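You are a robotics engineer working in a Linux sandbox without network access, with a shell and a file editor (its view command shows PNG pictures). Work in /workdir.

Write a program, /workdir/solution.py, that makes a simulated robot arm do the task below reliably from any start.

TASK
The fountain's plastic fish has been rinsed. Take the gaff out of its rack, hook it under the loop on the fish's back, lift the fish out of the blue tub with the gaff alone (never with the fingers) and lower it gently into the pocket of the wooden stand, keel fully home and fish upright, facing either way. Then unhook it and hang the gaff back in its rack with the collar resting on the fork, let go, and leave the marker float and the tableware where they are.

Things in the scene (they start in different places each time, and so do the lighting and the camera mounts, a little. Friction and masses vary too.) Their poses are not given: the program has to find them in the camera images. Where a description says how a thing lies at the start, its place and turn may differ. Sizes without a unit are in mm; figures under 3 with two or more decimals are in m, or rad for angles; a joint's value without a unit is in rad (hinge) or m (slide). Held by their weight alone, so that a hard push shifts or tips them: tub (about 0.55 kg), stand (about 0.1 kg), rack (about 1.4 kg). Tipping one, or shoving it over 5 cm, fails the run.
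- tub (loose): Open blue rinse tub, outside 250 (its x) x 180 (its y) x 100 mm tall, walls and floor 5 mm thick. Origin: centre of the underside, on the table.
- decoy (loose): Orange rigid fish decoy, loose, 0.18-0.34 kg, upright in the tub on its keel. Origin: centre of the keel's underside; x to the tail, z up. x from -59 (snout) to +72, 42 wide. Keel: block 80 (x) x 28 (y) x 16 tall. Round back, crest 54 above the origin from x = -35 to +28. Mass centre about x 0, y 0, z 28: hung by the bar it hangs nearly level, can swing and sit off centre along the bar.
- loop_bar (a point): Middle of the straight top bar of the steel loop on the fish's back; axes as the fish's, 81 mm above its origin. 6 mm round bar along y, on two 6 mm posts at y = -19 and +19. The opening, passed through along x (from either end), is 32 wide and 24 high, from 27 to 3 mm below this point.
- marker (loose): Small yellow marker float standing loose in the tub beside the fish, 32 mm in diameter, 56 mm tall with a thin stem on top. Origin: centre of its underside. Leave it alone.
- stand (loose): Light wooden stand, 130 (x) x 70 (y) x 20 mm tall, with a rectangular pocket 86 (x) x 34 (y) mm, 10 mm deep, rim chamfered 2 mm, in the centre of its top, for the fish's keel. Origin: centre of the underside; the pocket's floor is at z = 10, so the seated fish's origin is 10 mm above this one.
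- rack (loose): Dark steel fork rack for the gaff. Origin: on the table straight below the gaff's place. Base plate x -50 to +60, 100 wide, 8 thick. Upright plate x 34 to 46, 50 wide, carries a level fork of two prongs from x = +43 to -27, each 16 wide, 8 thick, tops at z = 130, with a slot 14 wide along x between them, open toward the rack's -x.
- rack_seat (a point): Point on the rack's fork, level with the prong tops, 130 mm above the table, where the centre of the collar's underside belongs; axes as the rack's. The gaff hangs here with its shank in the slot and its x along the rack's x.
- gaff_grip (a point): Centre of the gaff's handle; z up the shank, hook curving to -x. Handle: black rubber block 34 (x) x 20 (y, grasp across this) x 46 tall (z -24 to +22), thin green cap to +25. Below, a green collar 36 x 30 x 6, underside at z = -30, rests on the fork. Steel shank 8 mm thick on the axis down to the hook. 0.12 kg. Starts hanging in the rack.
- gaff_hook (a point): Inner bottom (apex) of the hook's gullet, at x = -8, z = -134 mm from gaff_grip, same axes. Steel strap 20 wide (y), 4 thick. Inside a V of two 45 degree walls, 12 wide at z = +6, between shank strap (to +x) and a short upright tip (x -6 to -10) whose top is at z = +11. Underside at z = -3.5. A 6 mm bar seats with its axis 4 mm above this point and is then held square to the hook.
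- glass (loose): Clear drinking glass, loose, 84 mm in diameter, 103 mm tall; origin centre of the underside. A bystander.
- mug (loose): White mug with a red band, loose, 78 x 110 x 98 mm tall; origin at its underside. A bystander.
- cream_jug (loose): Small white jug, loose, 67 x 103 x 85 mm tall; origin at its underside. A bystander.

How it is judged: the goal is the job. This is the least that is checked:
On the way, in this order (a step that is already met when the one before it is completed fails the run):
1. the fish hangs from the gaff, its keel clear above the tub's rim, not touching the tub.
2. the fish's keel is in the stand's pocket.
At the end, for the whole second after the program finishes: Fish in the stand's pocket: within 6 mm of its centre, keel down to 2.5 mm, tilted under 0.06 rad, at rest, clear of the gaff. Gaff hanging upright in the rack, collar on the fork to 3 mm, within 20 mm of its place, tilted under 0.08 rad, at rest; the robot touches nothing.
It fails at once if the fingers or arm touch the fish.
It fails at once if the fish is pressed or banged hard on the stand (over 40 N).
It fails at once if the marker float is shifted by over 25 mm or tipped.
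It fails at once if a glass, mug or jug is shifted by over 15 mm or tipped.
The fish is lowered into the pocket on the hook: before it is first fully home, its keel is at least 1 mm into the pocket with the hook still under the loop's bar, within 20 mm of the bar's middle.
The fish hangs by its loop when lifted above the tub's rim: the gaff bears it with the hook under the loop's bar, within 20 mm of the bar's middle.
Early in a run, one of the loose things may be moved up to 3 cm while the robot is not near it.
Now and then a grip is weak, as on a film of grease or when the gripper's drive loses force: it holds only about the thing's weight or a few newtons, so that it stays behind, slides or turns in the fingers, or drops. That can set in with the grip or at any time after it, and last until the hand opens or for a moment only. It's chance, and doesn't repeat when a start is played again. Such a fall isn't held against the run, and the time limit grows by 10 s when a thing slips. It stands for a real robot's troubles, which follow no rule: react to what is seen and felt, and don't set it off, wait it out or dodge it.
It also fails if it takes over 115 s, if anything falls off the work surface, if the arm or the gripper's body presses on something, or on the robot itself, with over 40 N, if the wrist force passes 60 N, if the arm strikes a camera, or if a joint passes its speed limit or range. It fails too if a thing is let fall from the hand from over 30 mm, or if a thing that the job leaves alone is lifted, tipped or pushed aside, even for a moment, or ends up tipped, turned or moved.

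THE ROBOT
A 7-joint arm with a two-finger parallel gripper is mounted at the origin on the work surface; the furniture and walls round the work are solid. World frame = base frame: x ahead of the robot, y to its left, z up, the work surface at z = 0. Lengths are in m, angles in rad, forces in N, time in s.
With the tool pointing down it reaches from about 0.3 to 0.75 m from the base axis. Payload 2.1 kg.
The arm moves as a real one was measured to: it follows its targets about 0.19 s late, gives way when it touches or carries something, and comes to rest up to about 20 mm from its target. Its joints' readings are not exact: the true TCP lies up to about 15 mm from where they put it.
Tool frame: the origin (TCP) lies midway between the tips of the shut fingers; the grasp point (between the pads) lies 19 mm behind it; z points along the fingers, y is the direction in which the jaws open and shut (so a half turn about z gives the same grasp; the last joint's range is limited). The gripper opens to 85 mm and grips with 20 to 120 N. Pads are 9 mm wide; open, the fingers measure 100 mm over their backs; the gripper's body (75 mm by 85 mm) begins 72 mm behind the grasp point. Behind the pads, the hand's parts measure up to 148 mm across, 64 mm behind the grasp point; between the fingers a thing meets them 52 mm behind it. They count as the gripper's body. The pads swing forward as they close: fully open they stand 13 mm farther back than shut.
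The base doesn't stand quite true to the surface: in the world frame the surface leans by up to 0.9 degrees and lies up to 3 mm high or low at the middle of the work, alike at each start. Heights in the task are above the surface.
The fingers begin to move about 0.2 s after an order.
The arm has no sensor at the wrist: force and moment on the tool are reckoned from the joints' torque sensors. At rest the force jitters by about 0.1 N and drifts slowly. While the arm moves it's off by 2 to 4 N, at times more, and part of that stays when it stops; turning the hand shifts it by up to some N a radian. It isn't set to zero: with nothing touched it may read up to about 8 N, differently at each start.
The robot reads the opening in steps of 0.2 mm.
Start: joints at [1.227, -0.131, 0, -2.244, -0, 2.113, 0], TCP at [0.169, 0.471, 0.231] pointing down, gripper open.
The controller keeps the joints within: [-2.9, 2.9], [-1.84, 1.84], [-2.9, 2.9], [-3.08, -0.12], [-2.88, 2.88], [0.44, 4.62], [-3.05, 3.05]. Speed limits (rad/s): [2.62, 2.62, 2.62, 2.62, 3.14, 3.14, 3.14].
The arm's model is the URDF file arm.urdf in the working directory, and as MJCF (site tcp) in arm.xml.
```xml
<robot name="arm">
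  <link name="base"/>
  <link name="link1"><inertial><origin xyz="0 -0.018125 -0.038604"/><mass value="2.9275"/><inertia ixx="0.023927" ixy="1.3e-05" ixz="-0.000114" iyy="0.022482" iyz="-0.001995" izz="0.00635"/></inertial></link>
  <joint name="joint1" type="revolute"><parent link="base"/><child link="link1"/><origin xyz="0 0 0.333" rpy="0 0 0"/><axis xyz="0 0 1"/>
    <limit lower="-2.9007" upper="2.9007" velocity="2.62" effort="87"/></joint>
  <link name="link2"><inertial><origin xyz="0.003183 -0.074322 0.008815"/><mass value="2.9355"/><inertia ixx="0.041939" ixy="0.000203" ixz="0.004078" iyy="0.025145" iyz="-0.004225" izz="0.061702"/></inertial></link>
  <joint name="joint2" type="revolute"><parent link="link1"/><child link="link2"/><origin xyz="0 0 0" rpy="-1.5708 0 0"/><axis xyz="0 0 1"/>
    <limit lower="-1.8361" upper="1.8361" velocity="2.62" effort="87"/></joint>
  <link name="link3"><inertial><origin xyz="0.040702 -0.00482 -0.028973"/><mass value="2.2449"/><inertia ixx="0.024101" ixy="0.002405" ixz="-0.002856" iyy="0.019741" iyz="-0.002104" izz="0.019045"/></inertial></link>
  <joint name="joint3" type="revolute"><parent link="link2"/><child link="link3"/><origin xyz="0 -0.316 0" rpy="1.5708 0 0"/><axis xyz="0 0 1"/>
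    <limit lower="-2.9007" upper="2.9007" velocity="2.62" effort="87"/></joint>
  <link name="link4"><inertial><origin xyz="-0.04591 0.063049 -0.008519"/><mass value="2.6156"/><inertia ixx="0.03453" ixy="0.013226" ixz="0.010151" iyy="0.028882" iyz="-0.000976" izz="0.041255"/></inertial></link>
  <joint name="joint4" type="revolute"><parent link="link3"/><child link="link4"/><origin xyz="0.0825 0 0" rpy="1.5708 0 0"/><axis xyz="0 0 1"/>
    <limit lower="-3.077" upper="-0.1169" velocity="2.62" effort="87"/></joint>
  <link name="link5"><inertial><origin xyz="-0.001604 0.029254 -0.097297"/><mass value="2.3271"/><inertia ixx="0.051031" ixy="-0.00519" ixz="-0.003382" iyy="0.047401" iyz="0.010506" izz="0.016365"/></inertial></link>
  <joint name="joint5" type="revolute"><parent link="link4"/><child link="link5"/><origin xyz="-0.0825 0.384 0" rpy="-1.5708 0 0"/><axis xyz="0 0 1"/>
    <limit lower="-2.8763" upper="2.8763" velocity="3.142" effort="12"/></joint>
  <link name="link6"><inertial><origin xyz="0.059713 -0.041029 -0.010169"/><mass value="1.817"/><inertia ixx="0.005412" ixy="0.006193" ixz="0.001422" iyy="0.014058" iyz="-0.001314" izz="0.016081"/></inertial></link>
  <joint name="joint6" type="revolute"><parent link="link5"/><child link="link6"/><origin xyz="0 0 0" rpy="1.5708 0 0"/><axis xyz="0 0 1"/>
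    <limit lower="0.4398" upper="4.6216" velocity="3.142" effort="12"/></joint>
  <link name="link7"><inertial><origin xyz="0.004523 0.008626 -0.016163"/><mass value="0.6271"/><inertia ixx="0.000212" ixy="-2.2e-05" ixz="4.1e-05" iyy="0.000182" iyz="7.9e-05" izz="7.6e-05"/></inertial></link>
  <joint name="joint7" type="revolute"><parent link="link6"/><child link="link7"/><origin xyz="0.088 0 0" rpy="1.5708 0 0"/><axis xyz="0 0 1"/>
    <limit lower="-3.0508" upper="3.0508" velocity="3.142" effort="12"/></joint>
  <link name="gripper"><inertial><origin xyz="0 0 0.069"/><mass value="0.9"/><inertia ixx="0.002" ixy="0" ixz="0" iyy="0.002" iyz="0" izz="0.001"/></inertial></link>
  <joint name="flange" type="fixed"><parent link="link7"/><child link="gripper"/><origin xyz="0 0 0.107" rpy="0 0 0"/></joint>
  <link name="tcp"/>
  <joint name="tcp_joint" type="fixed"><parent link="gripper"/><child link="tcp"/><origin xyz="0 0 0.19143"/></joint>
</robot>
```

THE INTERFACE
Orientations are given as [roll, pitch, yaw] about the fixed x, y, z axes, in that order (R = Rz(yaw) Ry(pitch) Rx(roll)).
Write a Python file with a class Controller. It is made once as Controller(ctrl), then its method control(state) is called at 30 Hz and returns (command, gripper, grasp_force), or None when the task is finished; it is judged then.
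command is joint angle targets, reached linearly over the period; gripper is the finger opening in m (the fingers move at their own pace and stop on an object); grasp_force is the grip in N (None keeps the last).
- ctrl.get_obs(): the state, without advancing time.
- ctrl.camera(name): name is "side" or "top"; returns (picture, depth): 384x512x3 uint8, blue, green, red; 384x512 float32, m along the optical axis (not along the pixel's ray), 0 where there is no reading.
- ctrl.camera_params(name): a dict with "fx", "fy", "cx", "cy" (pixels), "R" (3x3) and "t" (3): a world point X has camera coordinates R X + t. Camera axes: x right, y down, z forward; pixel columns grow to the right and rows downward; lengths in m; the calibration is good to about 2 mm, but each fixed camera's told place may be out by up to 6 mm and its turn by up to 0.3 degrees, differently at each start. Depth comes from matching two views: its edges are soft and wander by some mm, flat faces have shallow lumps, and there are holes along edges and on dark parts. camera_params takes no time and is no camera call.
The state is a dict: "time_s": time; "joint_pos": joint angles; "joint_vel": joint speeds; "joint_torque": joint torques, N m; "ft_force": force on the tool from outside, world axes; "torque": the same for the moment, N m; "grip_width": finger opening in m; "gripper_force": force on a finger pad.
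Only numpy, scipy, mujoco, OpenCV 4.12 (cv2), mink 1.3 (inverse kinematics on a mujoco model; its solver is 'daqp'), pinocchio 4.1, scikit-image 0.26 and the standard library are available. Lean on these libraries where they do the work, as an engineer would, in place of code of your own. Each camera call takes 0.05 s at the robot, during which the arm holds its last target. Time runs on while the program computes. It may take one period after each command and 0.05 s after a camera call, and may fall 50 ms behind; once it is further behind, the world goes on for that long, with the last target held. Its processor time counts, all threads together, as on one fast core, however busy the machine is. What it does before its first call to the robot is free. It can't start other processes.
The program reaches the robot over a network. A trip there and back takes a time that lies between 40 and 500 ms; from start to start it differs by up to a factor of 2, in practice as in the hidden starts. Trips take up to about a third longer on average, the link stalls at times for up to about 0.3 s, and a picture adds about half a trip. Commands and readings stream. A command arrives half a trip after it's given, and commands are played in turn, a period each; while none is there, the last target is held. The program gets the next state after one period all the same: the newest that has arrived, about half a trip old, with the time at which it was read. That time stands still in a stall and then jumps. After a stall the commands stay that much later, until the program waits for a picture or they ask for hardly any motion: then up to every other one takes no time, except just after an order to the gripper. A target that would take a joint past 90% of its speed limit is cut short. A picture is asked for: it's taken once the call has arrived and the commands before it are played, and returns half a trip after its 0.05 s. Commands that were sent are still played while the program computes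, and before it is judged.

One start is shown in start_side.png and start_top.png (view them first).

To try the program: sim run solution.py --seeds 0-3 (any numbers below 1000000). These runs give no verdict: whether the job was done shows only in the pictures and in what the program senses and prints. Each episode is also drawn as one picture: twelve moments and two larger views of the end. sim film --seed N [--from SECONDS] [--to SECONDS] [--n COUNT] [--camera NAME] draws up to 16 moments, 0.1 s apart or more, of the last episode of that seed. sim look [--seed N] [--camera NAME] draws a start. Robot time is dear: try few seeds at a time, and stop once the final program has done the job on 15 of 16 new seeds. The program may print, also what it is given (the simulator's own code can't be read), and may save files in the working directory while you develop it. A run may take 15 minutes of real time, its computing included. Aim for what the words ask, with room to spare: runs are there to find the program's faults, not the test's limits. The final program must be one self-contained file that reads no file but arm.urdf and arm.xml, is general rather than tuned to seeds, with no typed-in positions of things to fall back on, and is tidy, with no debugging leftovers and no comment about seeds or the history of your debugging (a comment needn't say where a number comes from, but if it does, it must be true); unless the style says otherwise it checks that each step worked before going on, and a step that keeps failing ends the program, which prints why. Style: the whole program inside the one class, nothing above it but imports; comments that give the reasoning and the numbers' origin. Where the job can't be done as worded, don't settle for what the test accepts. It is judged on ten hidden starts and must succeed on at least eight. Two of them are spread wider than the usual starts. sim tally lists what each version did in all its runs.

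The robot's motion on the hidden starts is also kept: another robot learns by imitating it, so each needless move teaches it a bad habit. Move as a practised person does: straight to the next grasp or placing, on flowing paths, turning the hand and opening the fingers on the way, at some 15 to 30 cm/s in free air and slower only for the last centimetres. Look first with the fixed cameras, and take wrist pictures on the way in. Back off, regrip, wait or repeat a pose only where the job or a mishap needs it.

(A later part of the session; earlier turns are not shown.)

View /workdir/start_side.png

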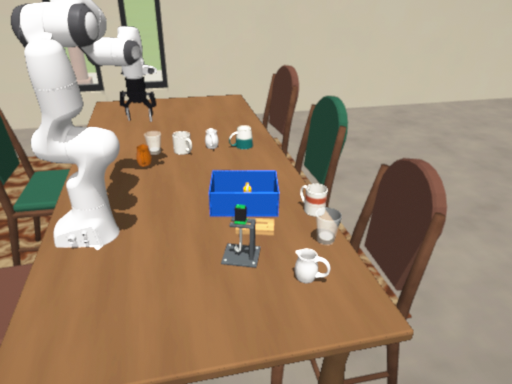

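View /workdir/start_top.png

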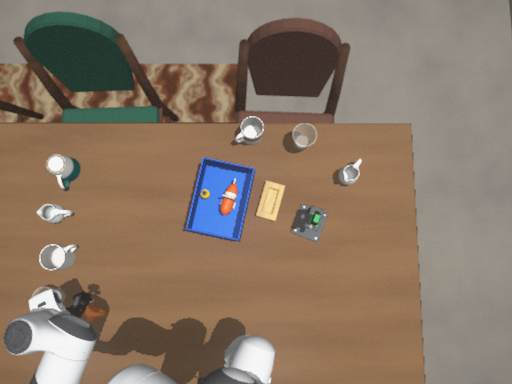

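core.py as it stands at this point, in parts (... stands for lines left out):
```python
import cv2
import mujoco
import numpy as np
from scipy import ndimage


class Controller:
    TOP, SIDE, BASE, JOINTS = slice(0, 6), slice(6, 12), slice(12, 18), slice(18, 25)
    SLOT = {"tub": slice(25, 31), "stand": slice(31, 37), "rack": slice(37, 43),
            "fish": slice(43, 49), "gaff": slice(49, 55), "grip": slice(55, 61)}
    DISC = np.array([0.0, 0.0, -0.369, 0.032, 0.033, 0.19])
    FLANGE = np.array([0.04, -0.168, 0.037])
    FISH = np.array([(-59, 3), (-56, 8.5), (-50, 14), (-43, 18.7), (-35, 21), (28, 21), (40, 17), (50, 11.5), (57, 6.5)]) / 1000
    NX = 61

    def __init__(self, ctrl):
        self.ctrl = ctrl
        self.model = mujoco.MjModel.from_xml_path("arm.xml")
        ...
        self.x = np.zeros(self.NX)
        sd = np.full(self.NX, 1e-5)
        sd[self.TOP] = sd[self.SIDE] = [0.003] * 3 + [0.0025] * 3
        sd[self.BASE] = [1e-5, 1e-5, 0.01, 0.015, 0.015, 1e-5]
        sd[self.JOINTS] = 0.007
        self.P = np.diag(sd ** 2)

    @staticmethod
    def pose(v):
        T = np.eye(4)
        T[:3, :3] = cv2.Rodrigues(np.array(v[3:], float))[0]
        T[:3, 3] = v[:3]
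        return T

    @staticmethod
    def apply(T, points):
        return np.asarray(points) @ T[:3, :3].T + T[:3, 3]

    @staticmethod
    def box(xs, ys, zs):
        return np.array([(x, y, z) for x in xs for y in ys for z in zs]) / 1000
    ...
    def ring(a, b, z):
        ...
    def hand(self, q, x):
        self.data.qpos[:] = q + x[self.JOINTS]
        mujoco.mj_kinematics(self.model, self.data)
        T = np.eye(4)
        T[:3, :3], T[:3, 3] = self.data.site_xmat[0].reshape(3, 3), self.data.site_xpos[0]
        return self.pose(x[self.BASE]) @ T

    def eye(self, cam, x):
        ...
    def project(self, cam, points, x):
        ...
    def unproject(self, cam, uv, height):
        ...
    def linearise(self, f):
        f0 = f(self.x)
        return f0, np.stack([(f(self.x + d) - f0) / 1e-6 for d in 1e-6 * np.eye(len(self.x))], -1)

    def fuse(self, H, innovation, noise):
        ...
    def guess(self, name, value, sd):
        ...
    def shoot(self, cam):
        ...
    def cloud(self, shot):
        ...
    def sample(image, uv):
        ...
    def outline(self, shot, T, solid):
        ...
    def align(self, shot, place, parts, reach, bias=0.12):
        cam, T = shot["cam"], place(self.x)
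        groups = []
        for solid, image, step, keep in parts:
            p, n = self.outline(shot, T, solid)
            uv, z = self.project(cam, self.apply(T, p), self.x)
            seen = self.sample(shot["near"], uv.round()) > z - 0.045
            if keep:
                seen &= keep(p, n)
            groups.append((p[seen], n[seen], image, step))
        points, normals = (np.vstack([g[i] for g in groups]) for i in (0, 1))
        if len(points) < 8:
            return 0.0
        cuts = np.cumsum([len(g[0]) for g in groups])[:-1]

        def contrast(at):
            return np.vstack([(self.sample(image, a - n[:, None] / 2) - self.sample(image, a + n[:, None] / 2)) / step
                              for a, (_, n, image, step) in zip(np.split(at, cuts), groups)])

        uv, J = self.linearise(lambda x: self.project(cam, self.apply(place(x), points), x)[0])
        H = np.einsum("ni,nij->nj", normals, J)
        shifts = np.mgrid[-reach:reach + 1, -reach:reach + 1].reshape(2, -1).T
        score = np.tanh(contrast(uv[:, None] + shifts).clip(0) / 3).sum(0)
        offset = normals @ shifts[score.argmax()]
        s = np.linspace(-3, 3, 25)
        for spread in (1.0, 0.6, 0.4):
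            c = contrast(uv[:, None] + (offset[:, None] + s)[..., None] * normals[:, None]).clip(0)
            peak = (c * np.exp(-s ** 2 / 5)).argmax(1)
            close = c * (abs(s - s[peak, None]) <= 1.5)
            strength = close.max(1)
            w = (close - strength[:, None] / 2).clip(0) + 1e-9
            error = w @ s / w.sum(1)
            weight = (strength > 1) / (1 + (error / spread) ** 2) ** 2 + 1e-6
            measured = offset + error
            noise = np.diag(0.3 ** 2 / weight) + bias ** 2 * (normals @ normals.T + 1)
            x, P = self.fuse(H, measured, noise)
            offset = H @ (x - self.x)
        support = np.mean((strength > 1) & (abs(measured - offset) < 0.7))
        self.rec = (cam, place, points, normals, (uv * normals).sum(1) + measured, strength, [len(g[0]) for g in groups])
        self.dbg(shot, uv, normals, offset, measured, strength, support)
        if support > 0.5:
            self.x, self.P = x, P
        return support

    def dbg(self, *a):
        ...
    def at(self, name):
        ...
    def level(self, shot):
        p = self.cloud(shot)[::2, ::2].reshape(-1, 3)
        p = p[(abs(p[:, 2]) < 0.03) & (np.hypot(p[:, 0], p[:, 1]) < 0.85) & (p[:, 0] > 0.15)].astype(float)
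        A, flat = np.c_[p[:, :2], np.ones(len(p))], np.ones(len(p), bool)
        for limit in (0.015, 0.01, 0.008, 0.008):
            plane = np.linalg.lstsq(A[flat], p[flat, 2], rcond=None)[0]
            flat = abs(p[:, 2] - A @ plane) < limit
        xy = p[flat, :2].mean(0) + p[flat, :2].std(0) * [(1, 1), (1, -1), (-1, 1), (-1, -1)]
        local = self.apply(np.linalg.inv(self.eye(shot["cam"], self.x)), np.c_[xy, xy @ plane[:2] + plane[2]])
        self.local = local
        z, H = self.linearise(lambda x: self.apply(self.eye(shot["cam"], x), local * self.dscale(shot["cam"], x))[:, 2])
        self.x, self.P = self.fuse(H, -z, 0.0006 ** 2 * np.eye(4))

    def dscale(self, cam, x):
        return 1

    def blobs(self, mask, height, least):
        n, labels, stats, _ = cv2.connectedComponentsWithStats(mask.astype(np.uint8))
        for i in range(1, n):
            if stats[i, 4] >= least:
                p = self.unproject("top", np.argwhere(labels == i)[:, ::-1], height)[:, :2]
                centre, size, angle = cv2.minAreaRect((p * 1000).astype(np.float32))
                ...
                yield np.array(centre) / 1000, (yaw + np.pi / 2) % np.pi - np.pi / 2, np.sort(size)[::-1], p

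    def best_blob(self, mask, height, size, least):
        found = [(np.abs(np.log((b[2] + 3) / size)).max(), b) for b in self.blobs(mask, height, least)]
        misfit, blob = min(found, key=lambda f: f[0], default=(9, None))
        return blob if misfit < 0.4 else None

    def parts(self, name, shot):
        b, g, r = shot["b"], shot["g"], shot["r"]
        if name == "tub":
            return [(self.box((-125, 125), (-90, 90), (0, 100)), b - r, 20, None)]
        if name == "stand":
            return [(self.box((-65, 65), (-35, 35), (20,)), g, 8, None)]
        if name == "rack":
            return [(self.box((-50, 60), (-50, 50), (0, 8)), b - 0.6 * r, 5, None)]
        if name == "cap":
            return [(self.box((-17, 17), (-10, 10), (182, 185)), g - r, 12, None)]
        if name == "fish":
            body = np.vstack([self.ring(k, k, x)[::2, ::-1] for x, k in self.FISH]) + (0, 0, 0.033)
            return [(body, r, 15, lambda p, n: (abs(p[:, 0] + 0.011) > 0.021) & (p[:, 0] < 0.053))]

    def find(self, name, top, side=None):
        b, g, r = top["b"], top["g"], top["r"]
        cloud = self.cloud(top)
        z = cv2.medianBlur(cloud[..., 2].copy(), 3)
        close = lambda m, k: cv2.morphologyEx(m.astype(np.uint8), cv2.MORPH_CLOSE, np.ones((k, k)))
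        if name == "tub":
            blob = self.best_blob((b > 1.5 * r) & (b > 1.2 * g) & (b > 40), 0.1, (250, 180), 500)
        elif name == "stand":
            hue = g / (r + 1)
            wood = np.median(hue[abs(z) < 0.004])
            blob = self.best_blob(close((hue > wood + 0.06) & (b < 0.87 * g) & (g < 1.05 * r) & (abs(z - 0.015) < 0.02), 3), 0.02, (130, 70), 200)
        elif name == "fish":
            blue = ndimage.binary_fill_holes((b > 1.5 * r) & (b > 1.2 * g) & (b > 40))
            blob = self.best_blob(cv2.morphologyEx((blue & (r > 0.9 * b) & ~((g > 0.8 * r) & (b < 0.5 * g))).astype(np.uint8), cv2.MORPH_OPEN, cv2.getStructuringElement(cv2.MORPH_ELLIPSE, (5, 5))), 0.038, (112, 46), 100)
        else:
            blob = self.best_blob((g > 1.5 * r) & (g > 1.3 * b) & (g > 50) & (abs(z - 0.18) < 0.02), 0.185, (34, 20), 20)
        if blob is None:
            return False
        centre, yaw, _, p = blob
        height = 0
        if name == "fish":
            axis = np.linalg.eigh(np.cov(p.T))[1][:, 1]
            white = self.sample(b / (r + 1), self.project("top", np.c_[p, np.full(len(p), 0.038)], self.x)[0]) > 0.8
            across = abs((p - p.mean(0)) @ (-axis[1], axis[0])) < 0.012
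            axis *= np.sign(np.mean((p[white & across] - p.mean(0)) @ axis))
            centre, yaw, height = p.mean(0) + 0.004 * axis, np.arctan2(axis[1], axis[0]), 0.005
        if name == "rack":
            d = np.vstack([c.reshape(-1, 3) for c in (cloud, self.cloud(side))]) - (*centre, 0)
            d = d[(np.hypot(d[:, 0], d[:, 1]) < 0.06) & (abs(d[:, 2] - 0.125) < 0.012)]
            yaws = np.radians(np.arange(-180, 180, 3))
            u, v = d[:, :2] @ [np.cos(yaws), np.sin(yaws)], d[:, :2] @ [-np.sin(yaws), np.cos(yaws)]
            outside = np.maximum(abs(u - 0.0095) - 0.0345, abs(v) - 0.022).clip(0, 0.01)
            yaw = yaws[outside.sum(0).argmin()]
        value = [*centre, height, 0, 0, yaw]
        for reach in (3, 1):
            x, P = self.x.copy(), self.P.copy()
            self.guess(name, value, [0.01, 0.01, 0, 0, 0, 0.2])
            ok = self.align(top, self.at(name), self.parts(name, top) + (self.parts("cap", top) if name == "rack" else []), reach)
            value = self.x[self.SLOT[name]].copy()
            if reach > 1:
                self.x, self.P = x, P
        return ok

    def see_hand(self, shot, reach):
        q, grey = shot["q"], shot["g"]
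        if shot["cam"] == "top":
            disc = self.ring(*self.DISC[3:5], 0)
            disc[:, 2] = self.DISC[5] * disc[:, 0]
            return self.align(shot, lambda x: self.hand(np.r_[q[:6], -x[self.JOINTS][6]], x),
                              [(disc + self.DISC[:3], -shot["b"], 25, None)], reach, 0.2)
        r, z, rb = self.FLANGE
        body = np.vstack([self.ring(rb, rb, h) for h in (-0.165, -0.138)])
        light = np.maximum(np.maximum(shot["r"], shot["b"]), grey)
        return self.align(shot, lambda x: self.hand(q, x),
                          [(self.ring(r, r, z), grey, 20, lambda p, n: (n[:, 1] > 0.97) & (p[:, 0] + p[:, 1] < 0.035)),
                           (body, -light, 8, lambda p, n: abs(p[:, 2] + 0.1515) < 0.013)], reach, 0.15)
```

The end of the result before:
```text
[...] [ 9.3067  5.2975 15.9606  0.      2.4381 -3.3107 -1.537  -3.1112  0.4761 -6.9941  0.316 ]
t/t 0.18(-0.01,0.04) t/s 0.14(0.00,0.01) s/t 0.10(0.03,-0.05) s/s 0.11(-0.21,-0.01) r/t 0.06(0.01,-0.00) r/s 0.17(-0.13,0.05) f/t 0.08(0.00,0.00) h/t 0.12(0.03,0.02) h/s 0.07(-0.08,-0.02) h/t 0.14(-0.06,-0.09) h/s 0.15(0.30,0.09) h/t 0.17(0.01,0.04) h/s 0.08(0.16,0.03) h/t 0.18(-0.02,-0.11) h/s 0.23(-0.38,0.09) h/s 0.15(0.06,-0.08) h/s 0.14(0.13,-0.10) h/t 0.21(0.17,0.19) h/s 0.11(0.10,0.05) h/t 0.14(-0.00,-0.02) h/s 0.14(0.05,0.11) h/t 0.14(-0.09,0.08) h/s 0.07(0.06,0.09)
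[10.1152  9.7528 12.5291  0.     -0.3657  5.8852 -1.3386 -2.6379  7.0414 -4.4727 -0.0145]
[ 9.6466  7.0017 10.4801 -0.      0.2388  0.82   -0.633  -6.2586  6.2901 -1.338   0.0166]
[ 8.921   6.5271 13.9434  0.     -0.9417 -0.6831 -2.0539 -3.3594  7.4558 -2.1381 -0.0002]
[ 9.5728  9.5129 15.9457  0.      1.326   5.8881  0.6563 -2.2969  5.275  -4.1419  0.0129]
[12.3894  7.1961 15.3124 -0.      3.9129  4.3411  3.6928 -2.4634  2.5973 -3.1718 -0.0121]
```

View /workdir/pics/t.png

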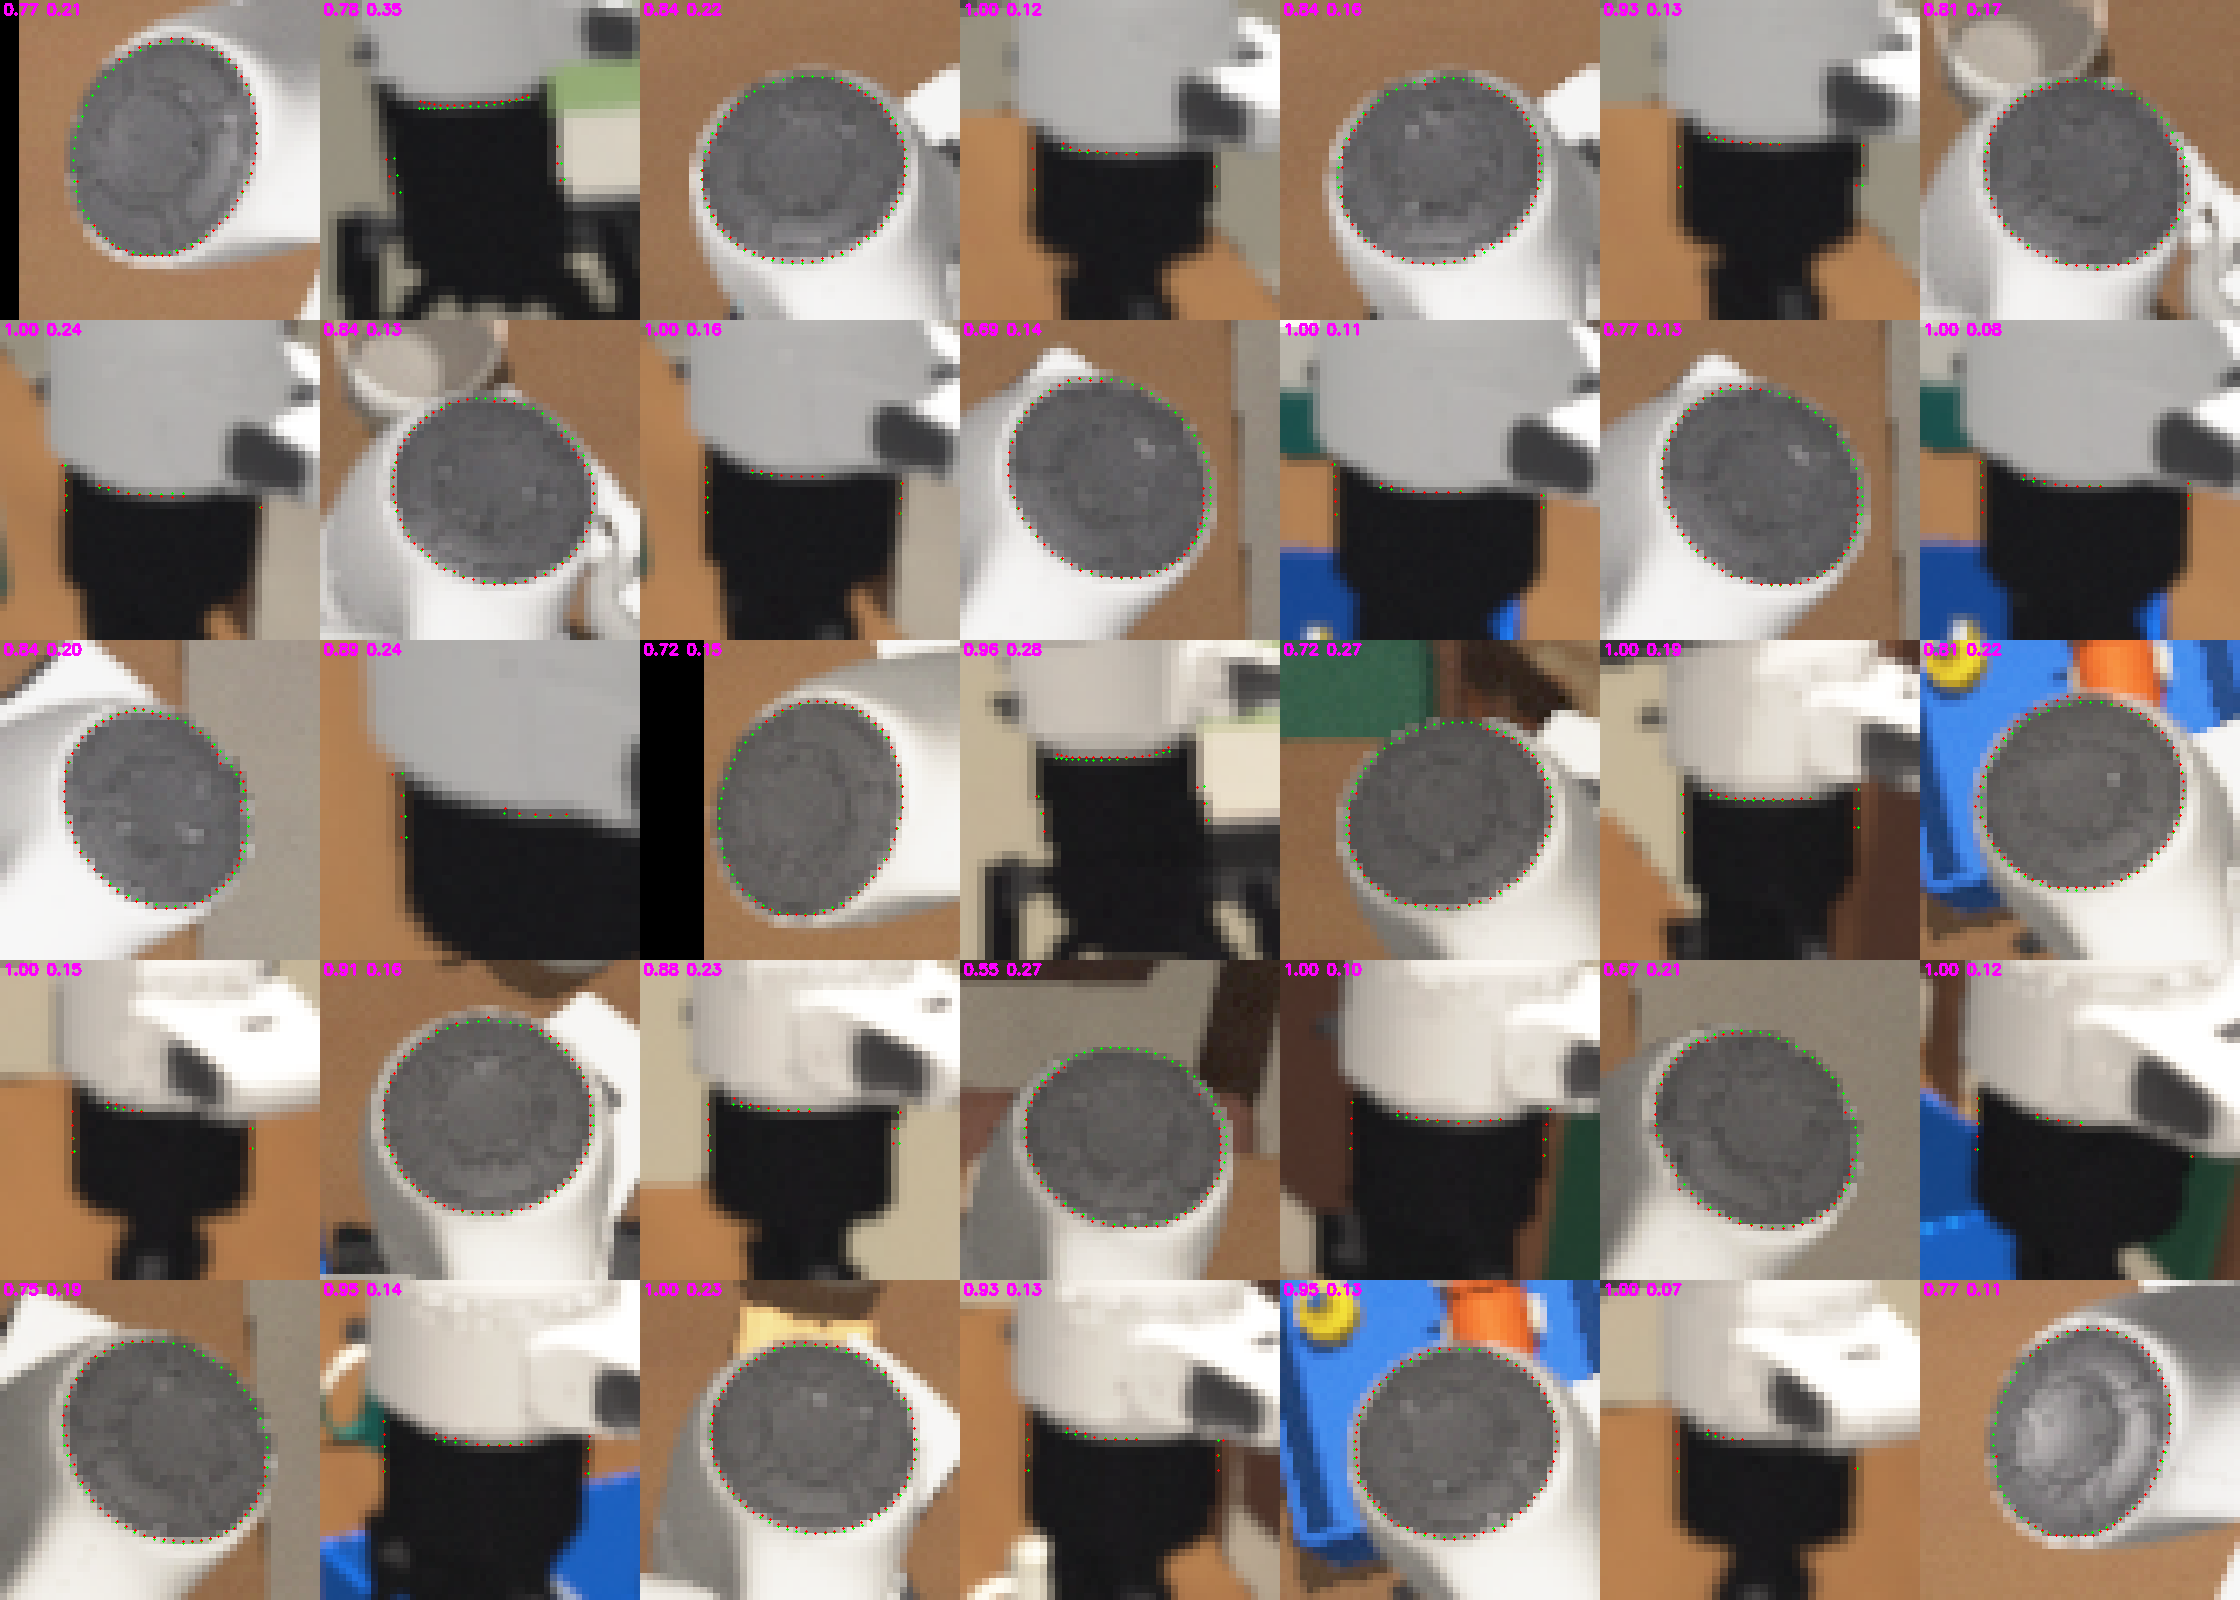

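```bash
cd /workdir; sed -i 's/\[0.04, -0.168, 0.037\]/[0.0315, -0.1914, 0.037]/; s/(-0.165, -0.138)/(-0.187, -0.147)/; s/abs(p\[:, 2\] + 0.1515) < 0.013/abs(p[:, 2] + 0.167) < 0.019/; s/n\[:, 1\] > 0.97) & (p\[:, 0\] + p\[:, 1\] < 0.035/n[:, 1] > 0.93) \& (p[:, 0] + p[:, 1] < 0.028/; s/\[0.0, 0.0, -0.369, 0.032, 0.033, 0.19\]/[0.001, 0.0, -0.368, 0.0333, 0.0333, 0.21]/' core.py; OMP_NUM_THREADS=1 python ba.py f_top f_side k_top k_side sag d_top d_side| cut -c1-400
```

```text
1294.5556921980592
f_top 0.0000 +- 0.0000
f_side -0.0000 +- 0.0000
d_top -0.0000 +- 0.0000
d_side 0.0000 +- 0.0000
k_top -0.0000 +- 0.0000
k_side -0.0000 +- 0.0000
dx 0.0009 +- 0.0006
dy 0.0003 +- 0.0003
dz -0.0001 +- 0.0015
da 0.0169 +- 0.0055
db 0.0065 +- 0.0017
dsl 0.0156 +- 0.0163
fr -0.0806 +- 0.0305
fz 0.0033 +- 0.0012
capz -0.0009 +- 0.0002
sag -0.0000 +- 0.0000
('fish', 'top', 0) -0.0616 +- 0.0384
('hand', 'side', 0) -0.0000 +- 0.0000
('hand', 'side', 1) -0.0800 +- 0.0254
('hand', 'top', 0) 0.0000 +- 0.0000
('rack', 'side', 0) -0.4360 +- 0.0230
('rack', 'side', 1) -0.7968 +- 0.0435
('rack', 'top', 0) -0.1547 +- 0.0265
('rack', 'top', 1) -0.6014 +- 0.0457
('stand', 'side', 0) 0.3414 +- 0.0235
('stand', 'top', 0) 0.2633 +- 0.0203
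('tub', 'side', 0) 0.0426 +- 0.0166
('tub', 'top', 0) 0.0237 +- 0.0198
[ 8.6499  8.9514 11.8081 -0.      1.0034  3.6575 -2.1586 -5.1115  6.6893 -4.7454 -0.0429]
t/t 0.08(0.05,-0.01) t/s 0.21(-0.02,-0.10) s/t 0.07(0.04,0.03) s/s 0.11(0.06,-0.10) r/t 0.11(-0.14,-0.03) r/s 0.21(0.02,0.11) f/t 0.06(0.00,-0.00) h/t 0.10(0.01,0.03) h/s 0.11(-0.00,0.07) h/t 0.07(-0.00,-0.03) h/s 0.13(-0.02,0.05) h/t 0.09(-0.09,-0.01) h/s 0.09(0.17,-0.00) h/t 0.09(-0.06,-0.02) h/s 0.09(-0.19,-0.05) h/t 0.09(-0.04,-0.03) h/s 0.08(-0.05,-0.03) h/t 0.09(0.12,0.07) h/s 0.05(0.05,0.00
[  9.2344   9.5741  11.7112  -0.      -2.4125   4.5538   2.4848  -4.1182   5.8392 -11.2708   0.0085]
t/t 0.10(0.04,0.01) t/s 0.10(-0.09,-0.05) s/t 0.08(0.02,-0.00) s/s 0.08(-0.02,-0.04) r/t 0.13(-0.11,-0.04) r/s 0.16(-0.06,0.07) f/t 0.08(0.01,0.01) h/t 0.10(0.04,0.06) h/s 0.11(-0.16,0.05) h/t 0.13(-0.07,0.08) h/s 0.10(-0.21,-0.06) h/t 0.18(0.12,0.04) h/s 0.09(0.08,-0.05) h/t 0.17(-0.06,-0.30) h/s 0.14(0.33,-0.01) h/t 0.17(0.14,0.12) h/s 0.09(0.11,0.00) h/t 0.12(-0.20,0.19) h/s 0.09(-0.07,-0.14) h
[ 8.8993  7.133  15.1038  0.     -2.1703  0.2588  2.8406 -5.7904  5.0049 -4.5027  0.4065]
t/t 0.17(0.02,0.04) t/s 0.14(-0.01,-0.05) s/t 0.09(0.03,-0.03) s/s 0.12(-0.13,-0.02) r/t 0.08(-0.03,-0.03) r/s 0.16(-0.15,0.10) f/t 0.08(0.00,0.00) h/t 0.12(-0.10,-0.02) h/s 0.08(-0.04,-0.03) h/t 0.09(0.09,-0.02) h/s 0.12(0.35,0.06) h/t 0.17(-0.06,0.06) h/s 0.08(0.09,0.14) h/t 0.23(-0.10,-0.14) h/s 0.14(-0.22,0.07) h/t 0.14(0.24,0.06) h/s 0.14(0.14,-0.12) h/t 0.32(-0.18,-0.37) h/s 0.10(-0.03,-0.16
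[ 9.2013 10.7386 12.8041  0.      0.0097  6.4932 -1.2089 -4.5446  8.7486 -5.1263 -0.036 ]
[ 8.2369  7.8624 10.1834 -0.      0.3134  1.2766 -0.4445 -7.641   5.3427 -0.6269 -0.0201]
[ 7.3666  7.2821 13.3324  0.     -0.822   0.1928 -1.6946 -5.0468  5.737  -1.556   0.0131]
[ 8.3205 10.4159 16.0239  0.      1.6531  6.3902  0.9621 -3.6253  5.4832 -3.5332 -0.0099]
[11.4322  8.235  15.4912 -0.      4.2312  5.1549  3.8849 -4.1856  3.5135 -3.5964  0.0224]
```

```bash
cd /workdir; cat > solution.py <<'E'
import cv2
import mink
import mujoco
import numpy as np
from scipy import ndimage


class Controller:
    TOP, SIDE, BASE, JOINTS = slice(0, 6), slice(6, 12), slice(12, 18), slice(18, 25)
    SLOT = {"tub": slice(25, 31), "stand": slice(31, 37), "rack": slice(37, 43),
            "fish": slice(43, 49), "grip": slice(49, 55), "hang": slice(55, 61)}
    FISH = np.array([(-59, 3), (-56, 8.5), (-50, 14), (-43, 18.7), (-35, 21), (28, 21), (40, 17), (50, 11.5), (57, 6.5)]) / 1000
    KQ = np.array([40, 30, 50, 25, 35, 25, 10.0])
    DQ = np.array([4.8, 5.9, 5.1, 5.2, 3.15, 1.95, 0.93])
    KX = np.repeat([395, 14.0], 3)
    DX = np.repeat([35, 1.75], 3)
    FRICTION = np.array([0.77, 1.2, 0.73, 0.95, 0.72, 0.83, 0.45])
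    BIAS = np.array([-0.025, 0.93, 0.09, -1.33, 0.06, -0.375, 0.1])
    SAG = 4.3
    DT = 1 / 30
    FAST = 0.3

    def __init__(self, ctrl):
        cv2.setNumThreads(1)
        self.ctrl = ctrl
        self.model = mujoco.MjModel.from_xml_path("arm.xml")
        self.data = mujoco.MjData(self.model)
        self.config = mink.Configuration(self.model)
        self.reach = mink.FrameTask("tcp", "site", 1.0, 0.5)
        self.posture = mink.PostureTask(self.model, cost=[0, 0, 1, 0, 0, 0, 0])
        self.limits = [mink.ConfigurationLimit(self.model, min_distance_from_limits=0.06)]
        self.lens = {n: ctrl.camera_params(n) for n in ("top", "side")}
        self.x = np.zeros(61)
        sd = np.zeros(61)
        sd[self.TOP] = sd[self.SIDE] = [0.003] * 3 + [0.0025] * 3
        sd[self.BASE] = [0, 0, 0.01, 0.015, 0.015, 0]
        sd[self.JOINTS] = 0.006
        self.P = np.diag(sd ** 2)
        self.opening, self.force, self.load = 0.085, 80, 0.0
        self.rub = np.zeros(7)
        self.script = self.run()

    def control(self, state):
        self.state = state
        return next(self.script, None)

#GEOM
    def solve(self, T, q):
        goal = np.linalg.inv(self.pose(self.x[self.BASE])) @ T @ np.diag([1, -1, -1, 1])
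        self.reach.set_target(mink.SE3.from_matrix(goal))
        self.config.update(q + self.x[self.JOINTS])
        self.posture.set_target(self.config.q)
        for _ in range(6):
            step = mink.solve_ik(self.config, [self.reach, self.posture], 1.0, "daqp", 1e-6, limits=self.limits)
            self.config.integrate_inplace(step, 1.0)
            if abs(step).max() < 0.01:
                break
        return self.config.q - self.x[self.JOINTS]

    def stiffness(self, q, v):
        self.data.qpos[:], self.data.qvel[:] = q, 0
        mujoco.mj_forward(self.model, self.data)
        J = np.zeros((6, 7))
        mujoco.mj_jacBody(self.model, self.data, J[:3], J[3:], self.model.body("gripper").id)
        return np.diag(self.KQ) + J.T * self.KX @ J, J

    def command(self, q, v, a):
        self.rub = np.clip(self.rub + np.clip((q - self.q) / 2e-4, -0.5, 0.5), -1, 1)
        self.q = q
        K, J = self.stiffness(q, v)
        torque = np.zeros(7)
        mujoco.mj_mulM(self.model, self.data, torque, a)
        torque += self.DQ * v + J.T @ (self.DX * (J @ v)) + self.FRICTION * self.rub
        torque += self.BIAS + J[2] * (self.SAG + self.load)
        return q + np.linalg.solve(K, torque), self.opening, self.force

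    def hold(self, seconds):
        for _ in range(round(seconds / self.DT)):
            yield self.command(self.q, np.zeros(7), np.zeros(7))

    def move(self, legs, blend=0.5, load=None):
        T, knots, times, ends = self.hand(self.q, self.x), [self.q], [0.0], [0.0]
        for goal, speed in legs:
            d = self.vector(np.linalg.inv(T) @ goal)
            length, turn = np.linalg.norm(d[:3]), np.linalg.norm(d[3:])
            n = int(max(length / 0.03, turn / 0.15)) + 1
            for i in range(1, n + 1):
                knots.append(self.solve(T @ self.pose(d * i / n), knots[-1]))
                times.append(times[-1] + max(length / speed, turn / 0.9, 1e-3) / n)
            T = goal
            ends.append(times[-1])
        t = np.arange(-blend / 2, times[-1] + blend / 2 + self.DT, self.DT)
        window = np.hanning(2 * round(blend / 2 / self.DT) + 1)
        path = np.stack([np.interp(t, times, k) for k in np.transpose(knots)], 1)
        path = ndimage.convolve1d(path, window / window.sum(), axis=0, mode="nearest")
        v = np.gradient(path, self.DT, axis=0)
        for step in zip(path, v, np.gradient(v, self.DT, axis=0)):
            if load:
                self.load = np.interp(self.hand(step[0], self.x)[2, 3], *load)
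            yield self.command(*step)

    def shift(self, x=0.0, y=0.0, z=0.0, yaw=0.0):
        return self.pose([x, y, z, 0, 0, yaw])

    def vector(self, T):
        return np.r_[T[:3, 3], Rotation.from_matrix(T[:3, :3]).as_rotvec()]

    def derive(self, name, f, sd):
        value, J = self.linearise(f)
        s, F = self.SLOT[name], np.eye(len(self.x))
        F[s] = J
        self.x[s], self.P = value, F @ self.P @ F.T
        self.P[s, s] += np.diag(np.square(sd))

    def gaff(self, q, x):
        return self.hand(q, x) @ self.at("grip")(x)

    def hanging(self, q, x):
        return self.gaff(q, x) @ self.shift(-0.008, 0, -0.130) @ self.at("hang")(x) @ self.shift(z=-0.081)

    def holding(self, T):
        return T @ np.linalg.inv(self.at("grip")(self.x))

    def look(self, reach=3):
        self.P[self.JOINTS, self.JOINTS] += 0.0005 ** 2 * np.eye(7)
        top, side = self.shoot("top"), self.shoot("side")
        a = self.hand(side["q"], self.x)
        s = self.see_hand(top, reach), self.see_hand(side, reach)
        b = self.hand(side["q"], self.x)
        print("%.1f look" % self.state["time_s"], np.round(s, 2), "upd", (self.vector(np.linalg.inv(a) @ b) * 1e3).round(1), "track", (self.vector(np.linalg.inv(self.hand(self.q, self.x)) @ b) * 1e3).round(1))
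        return top, side

    def see_gaff(self, side):
        f = lambda x: self.gaff(side["q"], x)
        a = f(self.x) @ self.shift(z=-.134)
        s = self.align(side, f, self.parts("gaff", side), 2, 0.2)
        print("  gaff", s, (self.vector(np.linalg.inv(a) @ f(self.x) @ self.shift(z=-.134)) * 1e3).round(1), (self.x[self.SLOT["grip"]] * 1e3).round(1), self.state["grip_width"], self.state["gripper_force"])

    def run(self):
        self.q = self.state["joint_pos"].copy()
        top, side = self.shoot("top"), self.shoot("side")
        self.level(top), self.level(side)
        for name in ("tub", "stand", "rack", "fish"):
            print(name, self.find(name, top, side), name != "fish" and self.align(side, self.at(name), self.parts(name, side), 6 if name == "tub" else 3), self.x[self.SLOT[name]].round(4))
        print(self.see_hand(top, 10), self.see_hand(side, 6))
        S = self.shift
        get = lambda n: self.at(n)(self.x)
        self.opening = 0.055
        yield from self.move([(get("rack") @ S(z=0.21), self.FAST)], 0.7)
        yield from self.hold(0.1)
        top, side = self.look(5)
        for name in ("tub", "stand", "rack", "fish"):
            print(name, self.align(side if name in ("rack", "stand") else top, self.at(name), self.parts(name, side if name in ("rack", "stand") else top), 1))
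        yield from self.move([(get("rack") @ S(z=0.143), 0.12)])
        self.opening = 0.0
        yield from self.hold(0.3)
        top, side = self.look()
        print(self.find("fish", top), self.x[self.SLOT["fish"]].round(4))
        self.derive("grip", lambda x: self.vector(np.linalg.inv(self.hand(side["q"], x)) @ self.at("rack")(x) @ S(z=0.16)) * [1, 0, 1, 0, 1, 0], [5e-4, 2e-4, 7e-4, 0.002, 0.005, 0.002])
        self.load = 1.2
        H = self.holding
        yield from self.move([(H(get("rack") @ S(z=0.172)), 0.06), (H(get("rack") @ S(-0.045, z=0.19)), 0.1), (H(get("rack") @ S(-0.06, z=0.31)), 0.25),
                              (H(get("fish") @ S(0.032, z=0.265)), self.FAST)])
        yield from self.hold(0.1)
        top, side = self.look()
        self.see_gaff(side)
        print(self.align(top, self.at("stand"), self.parts("stand", top), 1))
        F = get("fish")
        yield from self.move([(H(F @ S(0.032, z=0.1963)), 0.1), (H(F @ S(0.009, z=0.1963)), 0.04), (H(F @ S(0.008, z=0.209)), 0.04)], 0.4)
        yield from self.hold(0.1)
        top, side = self.look()
        q = side["q"]
        self.derive("hang", lambda x: self.vector(np.linalg.inv(self.gaff(q, x)) @ self.at("fish")(x) @ S(z=0.081)) * [0, 1, 0, 0, 0, 0], [3e-4, 7e-4, 3e-4, 0.003, 0.04, 0.005])
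        z = H(F @ S(z=0.211))[2, 3]
        yield from self.move([(H(F @ S(0.008, z=0.22)), 0.04), (H(F @ S(0.008, z=0.35)), 0.17), (H(get("stand") @ S(0.008, z=0.35)), 0.22), (H(get("stand") @ S(0.008, z=0.255)), 0.15)], 1.1, ((z - .002, z + .002), (1.2, 3.75)))
        yield from self.hold(0.1)
        top, side = self.look()
        self.see_gaff(side)
        K, J = self.stiffness(self.q, 0)
        c = np.linalg.solve(K, J[2])
        extra = (J[2] @ (self.q - side["q"])) / (J[2] @ c)
        self.load += extra
        self.q = self.q - c * extra
        print("load", self.load, (self.x[self.SLOT["hang"]] * 1e3).round(1))
        print("  fish", self.align(side, lambda x: self.hanging(side["q"], x), self.parts("fish", side), 2, 0.2), (self.x[self.SLOT["hang"]] * 1e3).round(1))
        print("  stand", self.align(side, self.at("stand"), self.parts("stand", side), 1))
        keel = (S(-0.008, 0, -0.130) @ get("hang") @ S(z=-0.081))[:3, 3]
        G = get("stand") @ S(-keel[0], -keel[1])
        z = H(G @ S(z=0.221))[2, 3]
        yield from self.move([(H(G @ S(z=0.24)), 0.05), (H(G @ S(z=0.221)), 0.025), (H(G @ S(z=0.2063)), 0.04)], 0.4, ((z - .002, z + .002), (1.2, self.load)))
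        yield from self.hold(0.1)
        top, side = self.look()
        self.see_gaff(side)
        yield from self.move([(H(G @ S(0.024, z=0.2063)), 0.05), (H(G @ S(0.026, z=0.25)), 0.15), (H(G @ S(0.024, z=0.30)), 0.25), (H(get("rack") @ S(-0.07, z=0.29)), self.FAST), (H(get("rack") @ S(-0.05, z=0.185)), 0.2)])
        yield from self.hold(0.1)
        top, side = self.look()
        self.see_gaff(side)
        z = H(get("rack") @ S(z=0.16))[2, 3]
        yield from self.move([(H(get("rack") @ S(z=0.17)), 0.06), (H(get("rack") @ S(z=0.159)), 0.03)], 0.4, ((z - .001, z + .001), (0, 1.2)))
        yield from self.hold(0.1)
        top, side = self.look()
        self.opening = 0.055
        yield from self.hold(0.5)
        yield from self.move([(get("rack") @ S(z=0.22), 0.15), (get("rack") @ S(-0.1, -0.1, z=0.22), 0.25)])
        top, side = self.look()
        print(self.find("stand", top), self.x[self.SLOT["stand"]].round(4))
E
python - <<'E'
c=open('core.py').read();s=open('solution.py').read()
g=c[c.index('    @staticmethod\n    def pose'):]
g=g.replace("self.pose(x[self.BASE]) @ T\n","self.pose(x[self.BASE]) @ T * (1, -1, -1, 1)\n")
g=g.replace('''        return f0, np.stack([(f(self.x + d) - f0) / 1e-6 for d in 1e-6 * np.eye(len(self.x))], -1)''','''        J = np.zeros(f0.shape + self.x.shape)
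        for i in np.flatnonzero(self.P.diagonal()):
            x = self.x.copy()
            x[i] += 1e-5
            J[..., i] = (f(x) - f0) / 1e-5
        return f0, J''')
g=g.replace("for solid, image, step, keep in parts","for solid, image, step, grow, keep in parts").replace("groups.append((p[seen], n[seen], image, step))","groups.append((p[seen], n[seen], image, step))\n            margins += [grow] * seen.sum()").replace("groups = []","groups, margins = [], []").replace('        H = np.einsum(','        uv += normals * np.array(margins)[:, None]\n        H = np.einsum(')
g=g.replace(' * self.dscale(shot["cam"], x)','').replace('''    def dscale(self, cam, x):
        return 1

''','')
a=g.index('    def parts');b=g.index('    def find')
g=g[:a]+'''    def parts(self, name, shot):
        b, g, r = shot["b"], shot["g"], shot["r"]
        side = shot["cam"] == "side"
        if name == "tub":
            return [(self.box((-125, 125), (-90, 90), (0, 100)), b - r, 20, 0, None)]
        if name == "stand":
            return [(self.box((-65, 65), (-35, 35), (20,)), g, 8, 0.3, None)]
        if name == "rack":
            return [(self.box((-50, 60), (-50, 50), (0, 8)), b - 0.6 * r, 5, -0.43 if side else -0.15, None),
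                    (self.box((-15, 15), (-8, 8), (181, 185)), g - r, 12, 0, None)]
        if name == "gaff":
            grey = -100 * abs(r - b) / (np.maximum(r, b) + 10)
            shank = np.vstack([self.ring(0.004, 0.004, z)[::4] for z in (-0.042, -0.11)])
            return [(self.box((-18, 18), (-15, 15), (-30, -24)), g - np.maximum(r, b), 8, 0, lambda p, n: n[:, 1] > -0.5),
                    (shank, grey, 6, 0, lambda p, n: abs(p[:, 2] + 0.076) < 0.033)]
        body = np.vstack([self.ring(k, k, x)[::2, ::-1] for x, k in self.FISH]) + (0, 0, 0.033)
        if side:
            return [(body, 100 * (r - g) / (r + 10), 4, 0, lambda p, n: (abs(p[:, 0] - 0.01) > 0.016) & (p[:, 0] < 0.053))]
        return [(body, r, 15, 0, lambda p, n: (abs(p[:, 0] + 0.011) > 0.021) & (p[:, 0] < 0.053))]

'''+g[b:]
g=g.replace(' + (self.parts("cap", top) if name == "rack" else [])','')
g=g[:g.index('    def see_hand')]+'''    def see_hand(self, shot, reach):
        q = shot["q"]
        if shot["cam"] == "top":
            disc = self.ring(0.0338, 0.0335, 0)
            disc[:, 2] = -0.225 * disc[:, 0]
            return self.align(shot, lambda x: self.hand(np.r_[q[:6], -x[self.JOINTS][6]], x),
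                              [(disc + (0.0019, 0, 0.368), -shot["b"], 25, 0, None)], reach, 0.2)
        body = np.vstack([self.ring(0.0368, 0.0368, z) for z in (0.147, 0.187)])
        light = np.maximum(np.maximum(shot["r"], shot["b"]), shot["g"])
        return self.align(shot, lambda x: self.hand(q, x),
                          [(self.ring(0.029, 0.029, 0.1881), shot["g"], 20, 0, lambda p, n: (n[:, 1] > 0.93) & (p[:, 0] - p[:, 1] < 0.026)),
                           (body, -light, 8, 0, lambda p, n: abs(p[:, 2] - 0.167) < 0.019)], reach, 0.15)

'''
open('solution.py','w').write(s.replace('#GEOM\n',g).replace('import ndimage\n','import ndimage\nfrom scipy.spatial.transform import Rotation\n'))
E
cat > wrap.txt <<'E'

import pickle
np.set_printoptions(suppress=True,linewidth=200)
Base=Controller
class Rec:
    def __init__(s,c): s.c=c; s.ev=[]
    def camera_params(s,n): return s.c.camera_params(n)
    def camera(s,n):
        r=s.c.camera(n); s.ev.append(('cam',n,r)); return r
    def get_obs(s):
        r=s.c.get_obs(); s.ev.append(('obs',r)); return r
class Controller(Base):
    def __init__(s,c): Base.__init__(s,Rec(c))
    def control(s,st):
        e=['step',st]; s.ctrl.ev.append(e)
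        try: r=Base.control(s,st)
        except Exception:
            import traceback; print(traceback.format_exc()); r=None
        if st['time_s']>110: r=None
        e+=[r,s.q.copy(),s.load,s.x.copy()]
        if r is None:
            tag='%.6f'%s.lens['top']['t'][0]; print('TAG',tag)
            pickle.dump(dict(ev=s.ctrl.ev,top_p=s.lens['top'],side_p=s.lens['side']),open('data/tag%s.pkl'%tag,'wb'))
        return r
E
cat > go.sh <<'E'
cat solution.py wrap.txt $2 > dev.py
sim run dev.py --seeds $1 | tee out.txt
awk '/^seed [0-9]+:/{s=$2+0} /TAG/{system("mv data/tag"$2".pkl data/r"s".pkl")}' out.txt
E
time bash go.sh 0-1
```

```text
seed 0: ran (32.17 s, 0.2 s of it while the program computed)
  peaks (forces smoothed over 0.04 s; joint_speed as a share of its limit): {'wrist_N': 6.16, 'joint_speed': 0.35}
  printed:
    tub 1.0 1.0 [ 0.526   0.1506  0.      0.      0.     -0.3459]
    stand 1.0 1.0 [ 0.5749 -0.1808  0.      0.      0.      0.2065]
    rack 0.9803921568627451 0.9701492537313433 [ 0.4753 -0.3554  0.      0.      0.     -0.1617]
    fish 1.0 False [ 0.5308  0.1325  0.005   0.      0.     -0.2412]
    0.734375 0.84375
    4.4 look [0.75 1.  ] upd [-0.3  0.7 -1.8  0.5  1.8  1.9] track [-0.5 -0.  -0.3  2.1  0.1 -1.7]
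    tub 1.0
    stand 0.2
    rack 0.8923076923076924
    fish 1.0
    6.4 look [0.75 0.88] upd [-0.3  0.5 -0.   1.1  0.5 -0.1] track [-0.2 -0.3  0.2  1.1 -1.6 -1.2]
    1.0 [ 0.53    0.1299  0.005   0.      0.     -0.2405]
    10.4 look [0.86 1.  ] upd [-0.7  0.3 -0.3  0.5  2.3 -0.3] track [-0.2 -0.1 -0.  -1.7 -1.5 -0.1]
      gaff 0.9565217391304348 [ 0.2 -0.1  0.1 -0.1 -1.3  0.3] [ 0.6  0.  17.  -0.  -0.8  0. ] 0.01776 78.12744139416964
    0.25925925925925924
    13.2 look [0.83 1.  ] upd [ 0.2 -0.1  0.  -0.  -0.5 -0.1] track [-0.4 -0.4  0.3 -1.4 -1.6  0. ]
    18.1 look [0.8 1. ] upd [-0.3  0.3 -0.4  1.2  1.3  0. ] track [-0.1  0.2  0.3  1.6 -0.8 -0.4]
      gaff 1.0 [ 0.2  0.8  0.5  1.8 -0.4 -0.1] [ 0.9  0.  17.7  0.1 -2.   0. ] 0.01776 78.17840865295466
    load 3.630879057687543 [0.  0.4 0.  0.  0.  0. ]
      fish 0.875 [  0.    0.3   0.    0.  -24.    0.6]
      stand 0.15384615384615385
    20.7 look [0.89 1.  ] upd [-0.1  0.1 -0.   0.4  0.3 -0.1] track [-0.1 -1.4  5.3 -2.3 -2.9 -0.3]
      gaff 1.0 [0.1 0.3 0.3 0.6 0.3 0.2] [ 1.1  0.  17.9  0.2 -2.5  0.1] 0.01776 79.22481168074455
    24.3 look [0.84 1.  ] upd [ 0.1  0.2  0.1  0.3 -0.2  0. ] track [-0.2  0.4 -0.5  2.4  0.  -1.7]
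      gaff 1.0 [ 0.2  0.3  0.1  0.6 -0.9  0.1] [ 1.2  0.  17.9  0.2 -3.6  0.2] 0.01776 78.4962107038973
    26.8 look [0.75 0.88] upd [ 0.  -0.  -0.   0.  -0.1 -0.1] track [ 0.1 -0.2  1.5  0.5 -0.9 -1.3]
    29.7 look [0.83 1.  ] upd [ 0.1 -0.   0.  -0.2  0.3  0.2] track [-0.4  0.5 -0.2  3.  -0.1 -0.8]
    0.8235294117647058 [ 0.5772 -0.1998  0.      0.      0.      0.2074]
    TAG -0.014474
seed 1: ran (33.98 s, 0.17 s of it while the program computed)
  peaks (forces smoothed over 0.04 s; joint_speed as a share of its limit): {'wrist_N': 5.68, 'joint_speed': 0.41}
  printed:
    tub 0.9895833333333334 0.9514563106796117 [0.6333 0.2084 0.     0.     0.     0.2301]
    stand 1.0 1.0 [ 0.6243 -0.142   0.      0.      0.     -0.1738]
    rack 0.9615384615384616 0.96 [ 0.5306 -0.4465  0.      0.      0.     -0.2356]
    fish 1.0 False [0.6336 0.1846 0.005  0.     0.     0.1882]
    0.671875 1.0
    4.8 look [0.7 1. ] upd [-1.8 -2.   0.6  1.9  1.8 -4.7] track [-0.9  0.1  0.2  2.3 -0.3 -1.6]
    tub 0.9893617021276596
    stand 0.05263157894736842
    rack 0.9166666666666666
    fish 1.0
    7.0 look [0.67 1.  ] upd [-0.1  0.3  0.2  1.2 -0.2 -0.4] track [-0.5 -0.9  0.7 -1.9 -0.9 -1.1]
    1.0 [0.6361 0.1844 0.005  0.     0.     0.1871]
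    11.7 look [0.67 1.  ] upd [-0.4  0.7 -0.3  1.1  1.8  0.1] track [-0.7  0.3  0.5 -0.9 -0.6 -0.5]
      gaff 0.9545454545454546 [-1.2  1.5  0.3  3.6  2.4 -0.3] [ 0.2  0.  16.6  0.1  1.8  0. ] 0.01776 78.16484023024714
    0.019230769230769232
    14.5 look [0.73 1.  ] upd [ 0.2 -0.1 -0.2 -0.1 -0.1 -0.2] track [-0.4  0.   0.3 -0.9 -0.4 -0.4]
    19.6 look [0.8 1. ] upd [-0.4 -0.1 -0.2  0.3  1.4 -0.3] track [-0.1 -0.3  0.3  0.3 -0.8  0.2]
      gaff 0.9629629629629629 [-0.4  0.3  0.2  0.7  1.5 -0.2] [ 0.2  0.  17.   0.1  2.4  0. ] 0.01776 78.21510426429313
    load 3.62227584469507 [ 0.  -0.1  0.   0.   0.   0. ]
      fish 0.8157894736842105 [ -0.1  -0.4  -0.1  -0.2 -14.4   0.9]
      stand 0.05263157894736842
    22.2 look [0.83 0.8 ] upd [ 0.2 -0.2  0.2 -0.3 -0.7 -0.1] track [ 0.3 -1.1  5.  -1.7 -3.1 -1.2]
      gaff 1.0 [ 0.   0.1  0.   0.1 -0.3 -0.2] [-0.1  0.  16.8 -0.1  4.3  0.1] 0.01776 79.07686327907868
    26.4 look [0.72 1.  ] upd [ 0.1  0.1  0.1  0.3 -0.5 -0.3] track [-0.5  0.5  0.1  2.3 -0.3 -1.6]
      gaff 1.0 [ 0.5  0.7  0.1  1.4 -2.5 -0.2] [ 0.1  0.  16.8 -0.1  1.5  0.2] 0.01776 78.49171478893368
    28.9 look [0.73 1.  ] upd [ 0.   0.1 -0.   0.3 -0.  -0. ] track [-0.5 -0.1  1.3  1.2 -0.5 -1.5]
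    31.8 look [0.7 1. ] upd [-0.1  0.1 -0.   0.3  0.5 -0. ] track [-0.4  0.2 -0.2  3.4 -0.3 -0.8]
    0.8958333333333334 [ 0.6495 -0.1516  0.      0.      0.     -0.1761]
    TAG -0.019984
seed 0 drawn, picture: /workdir/pics/film_13_0.png
seed 1 drawn, picture: /workdir/pics/film_13_1.png
2 run

real	1m0.285s
user	0m0.057s
sys	0m0.022s
```

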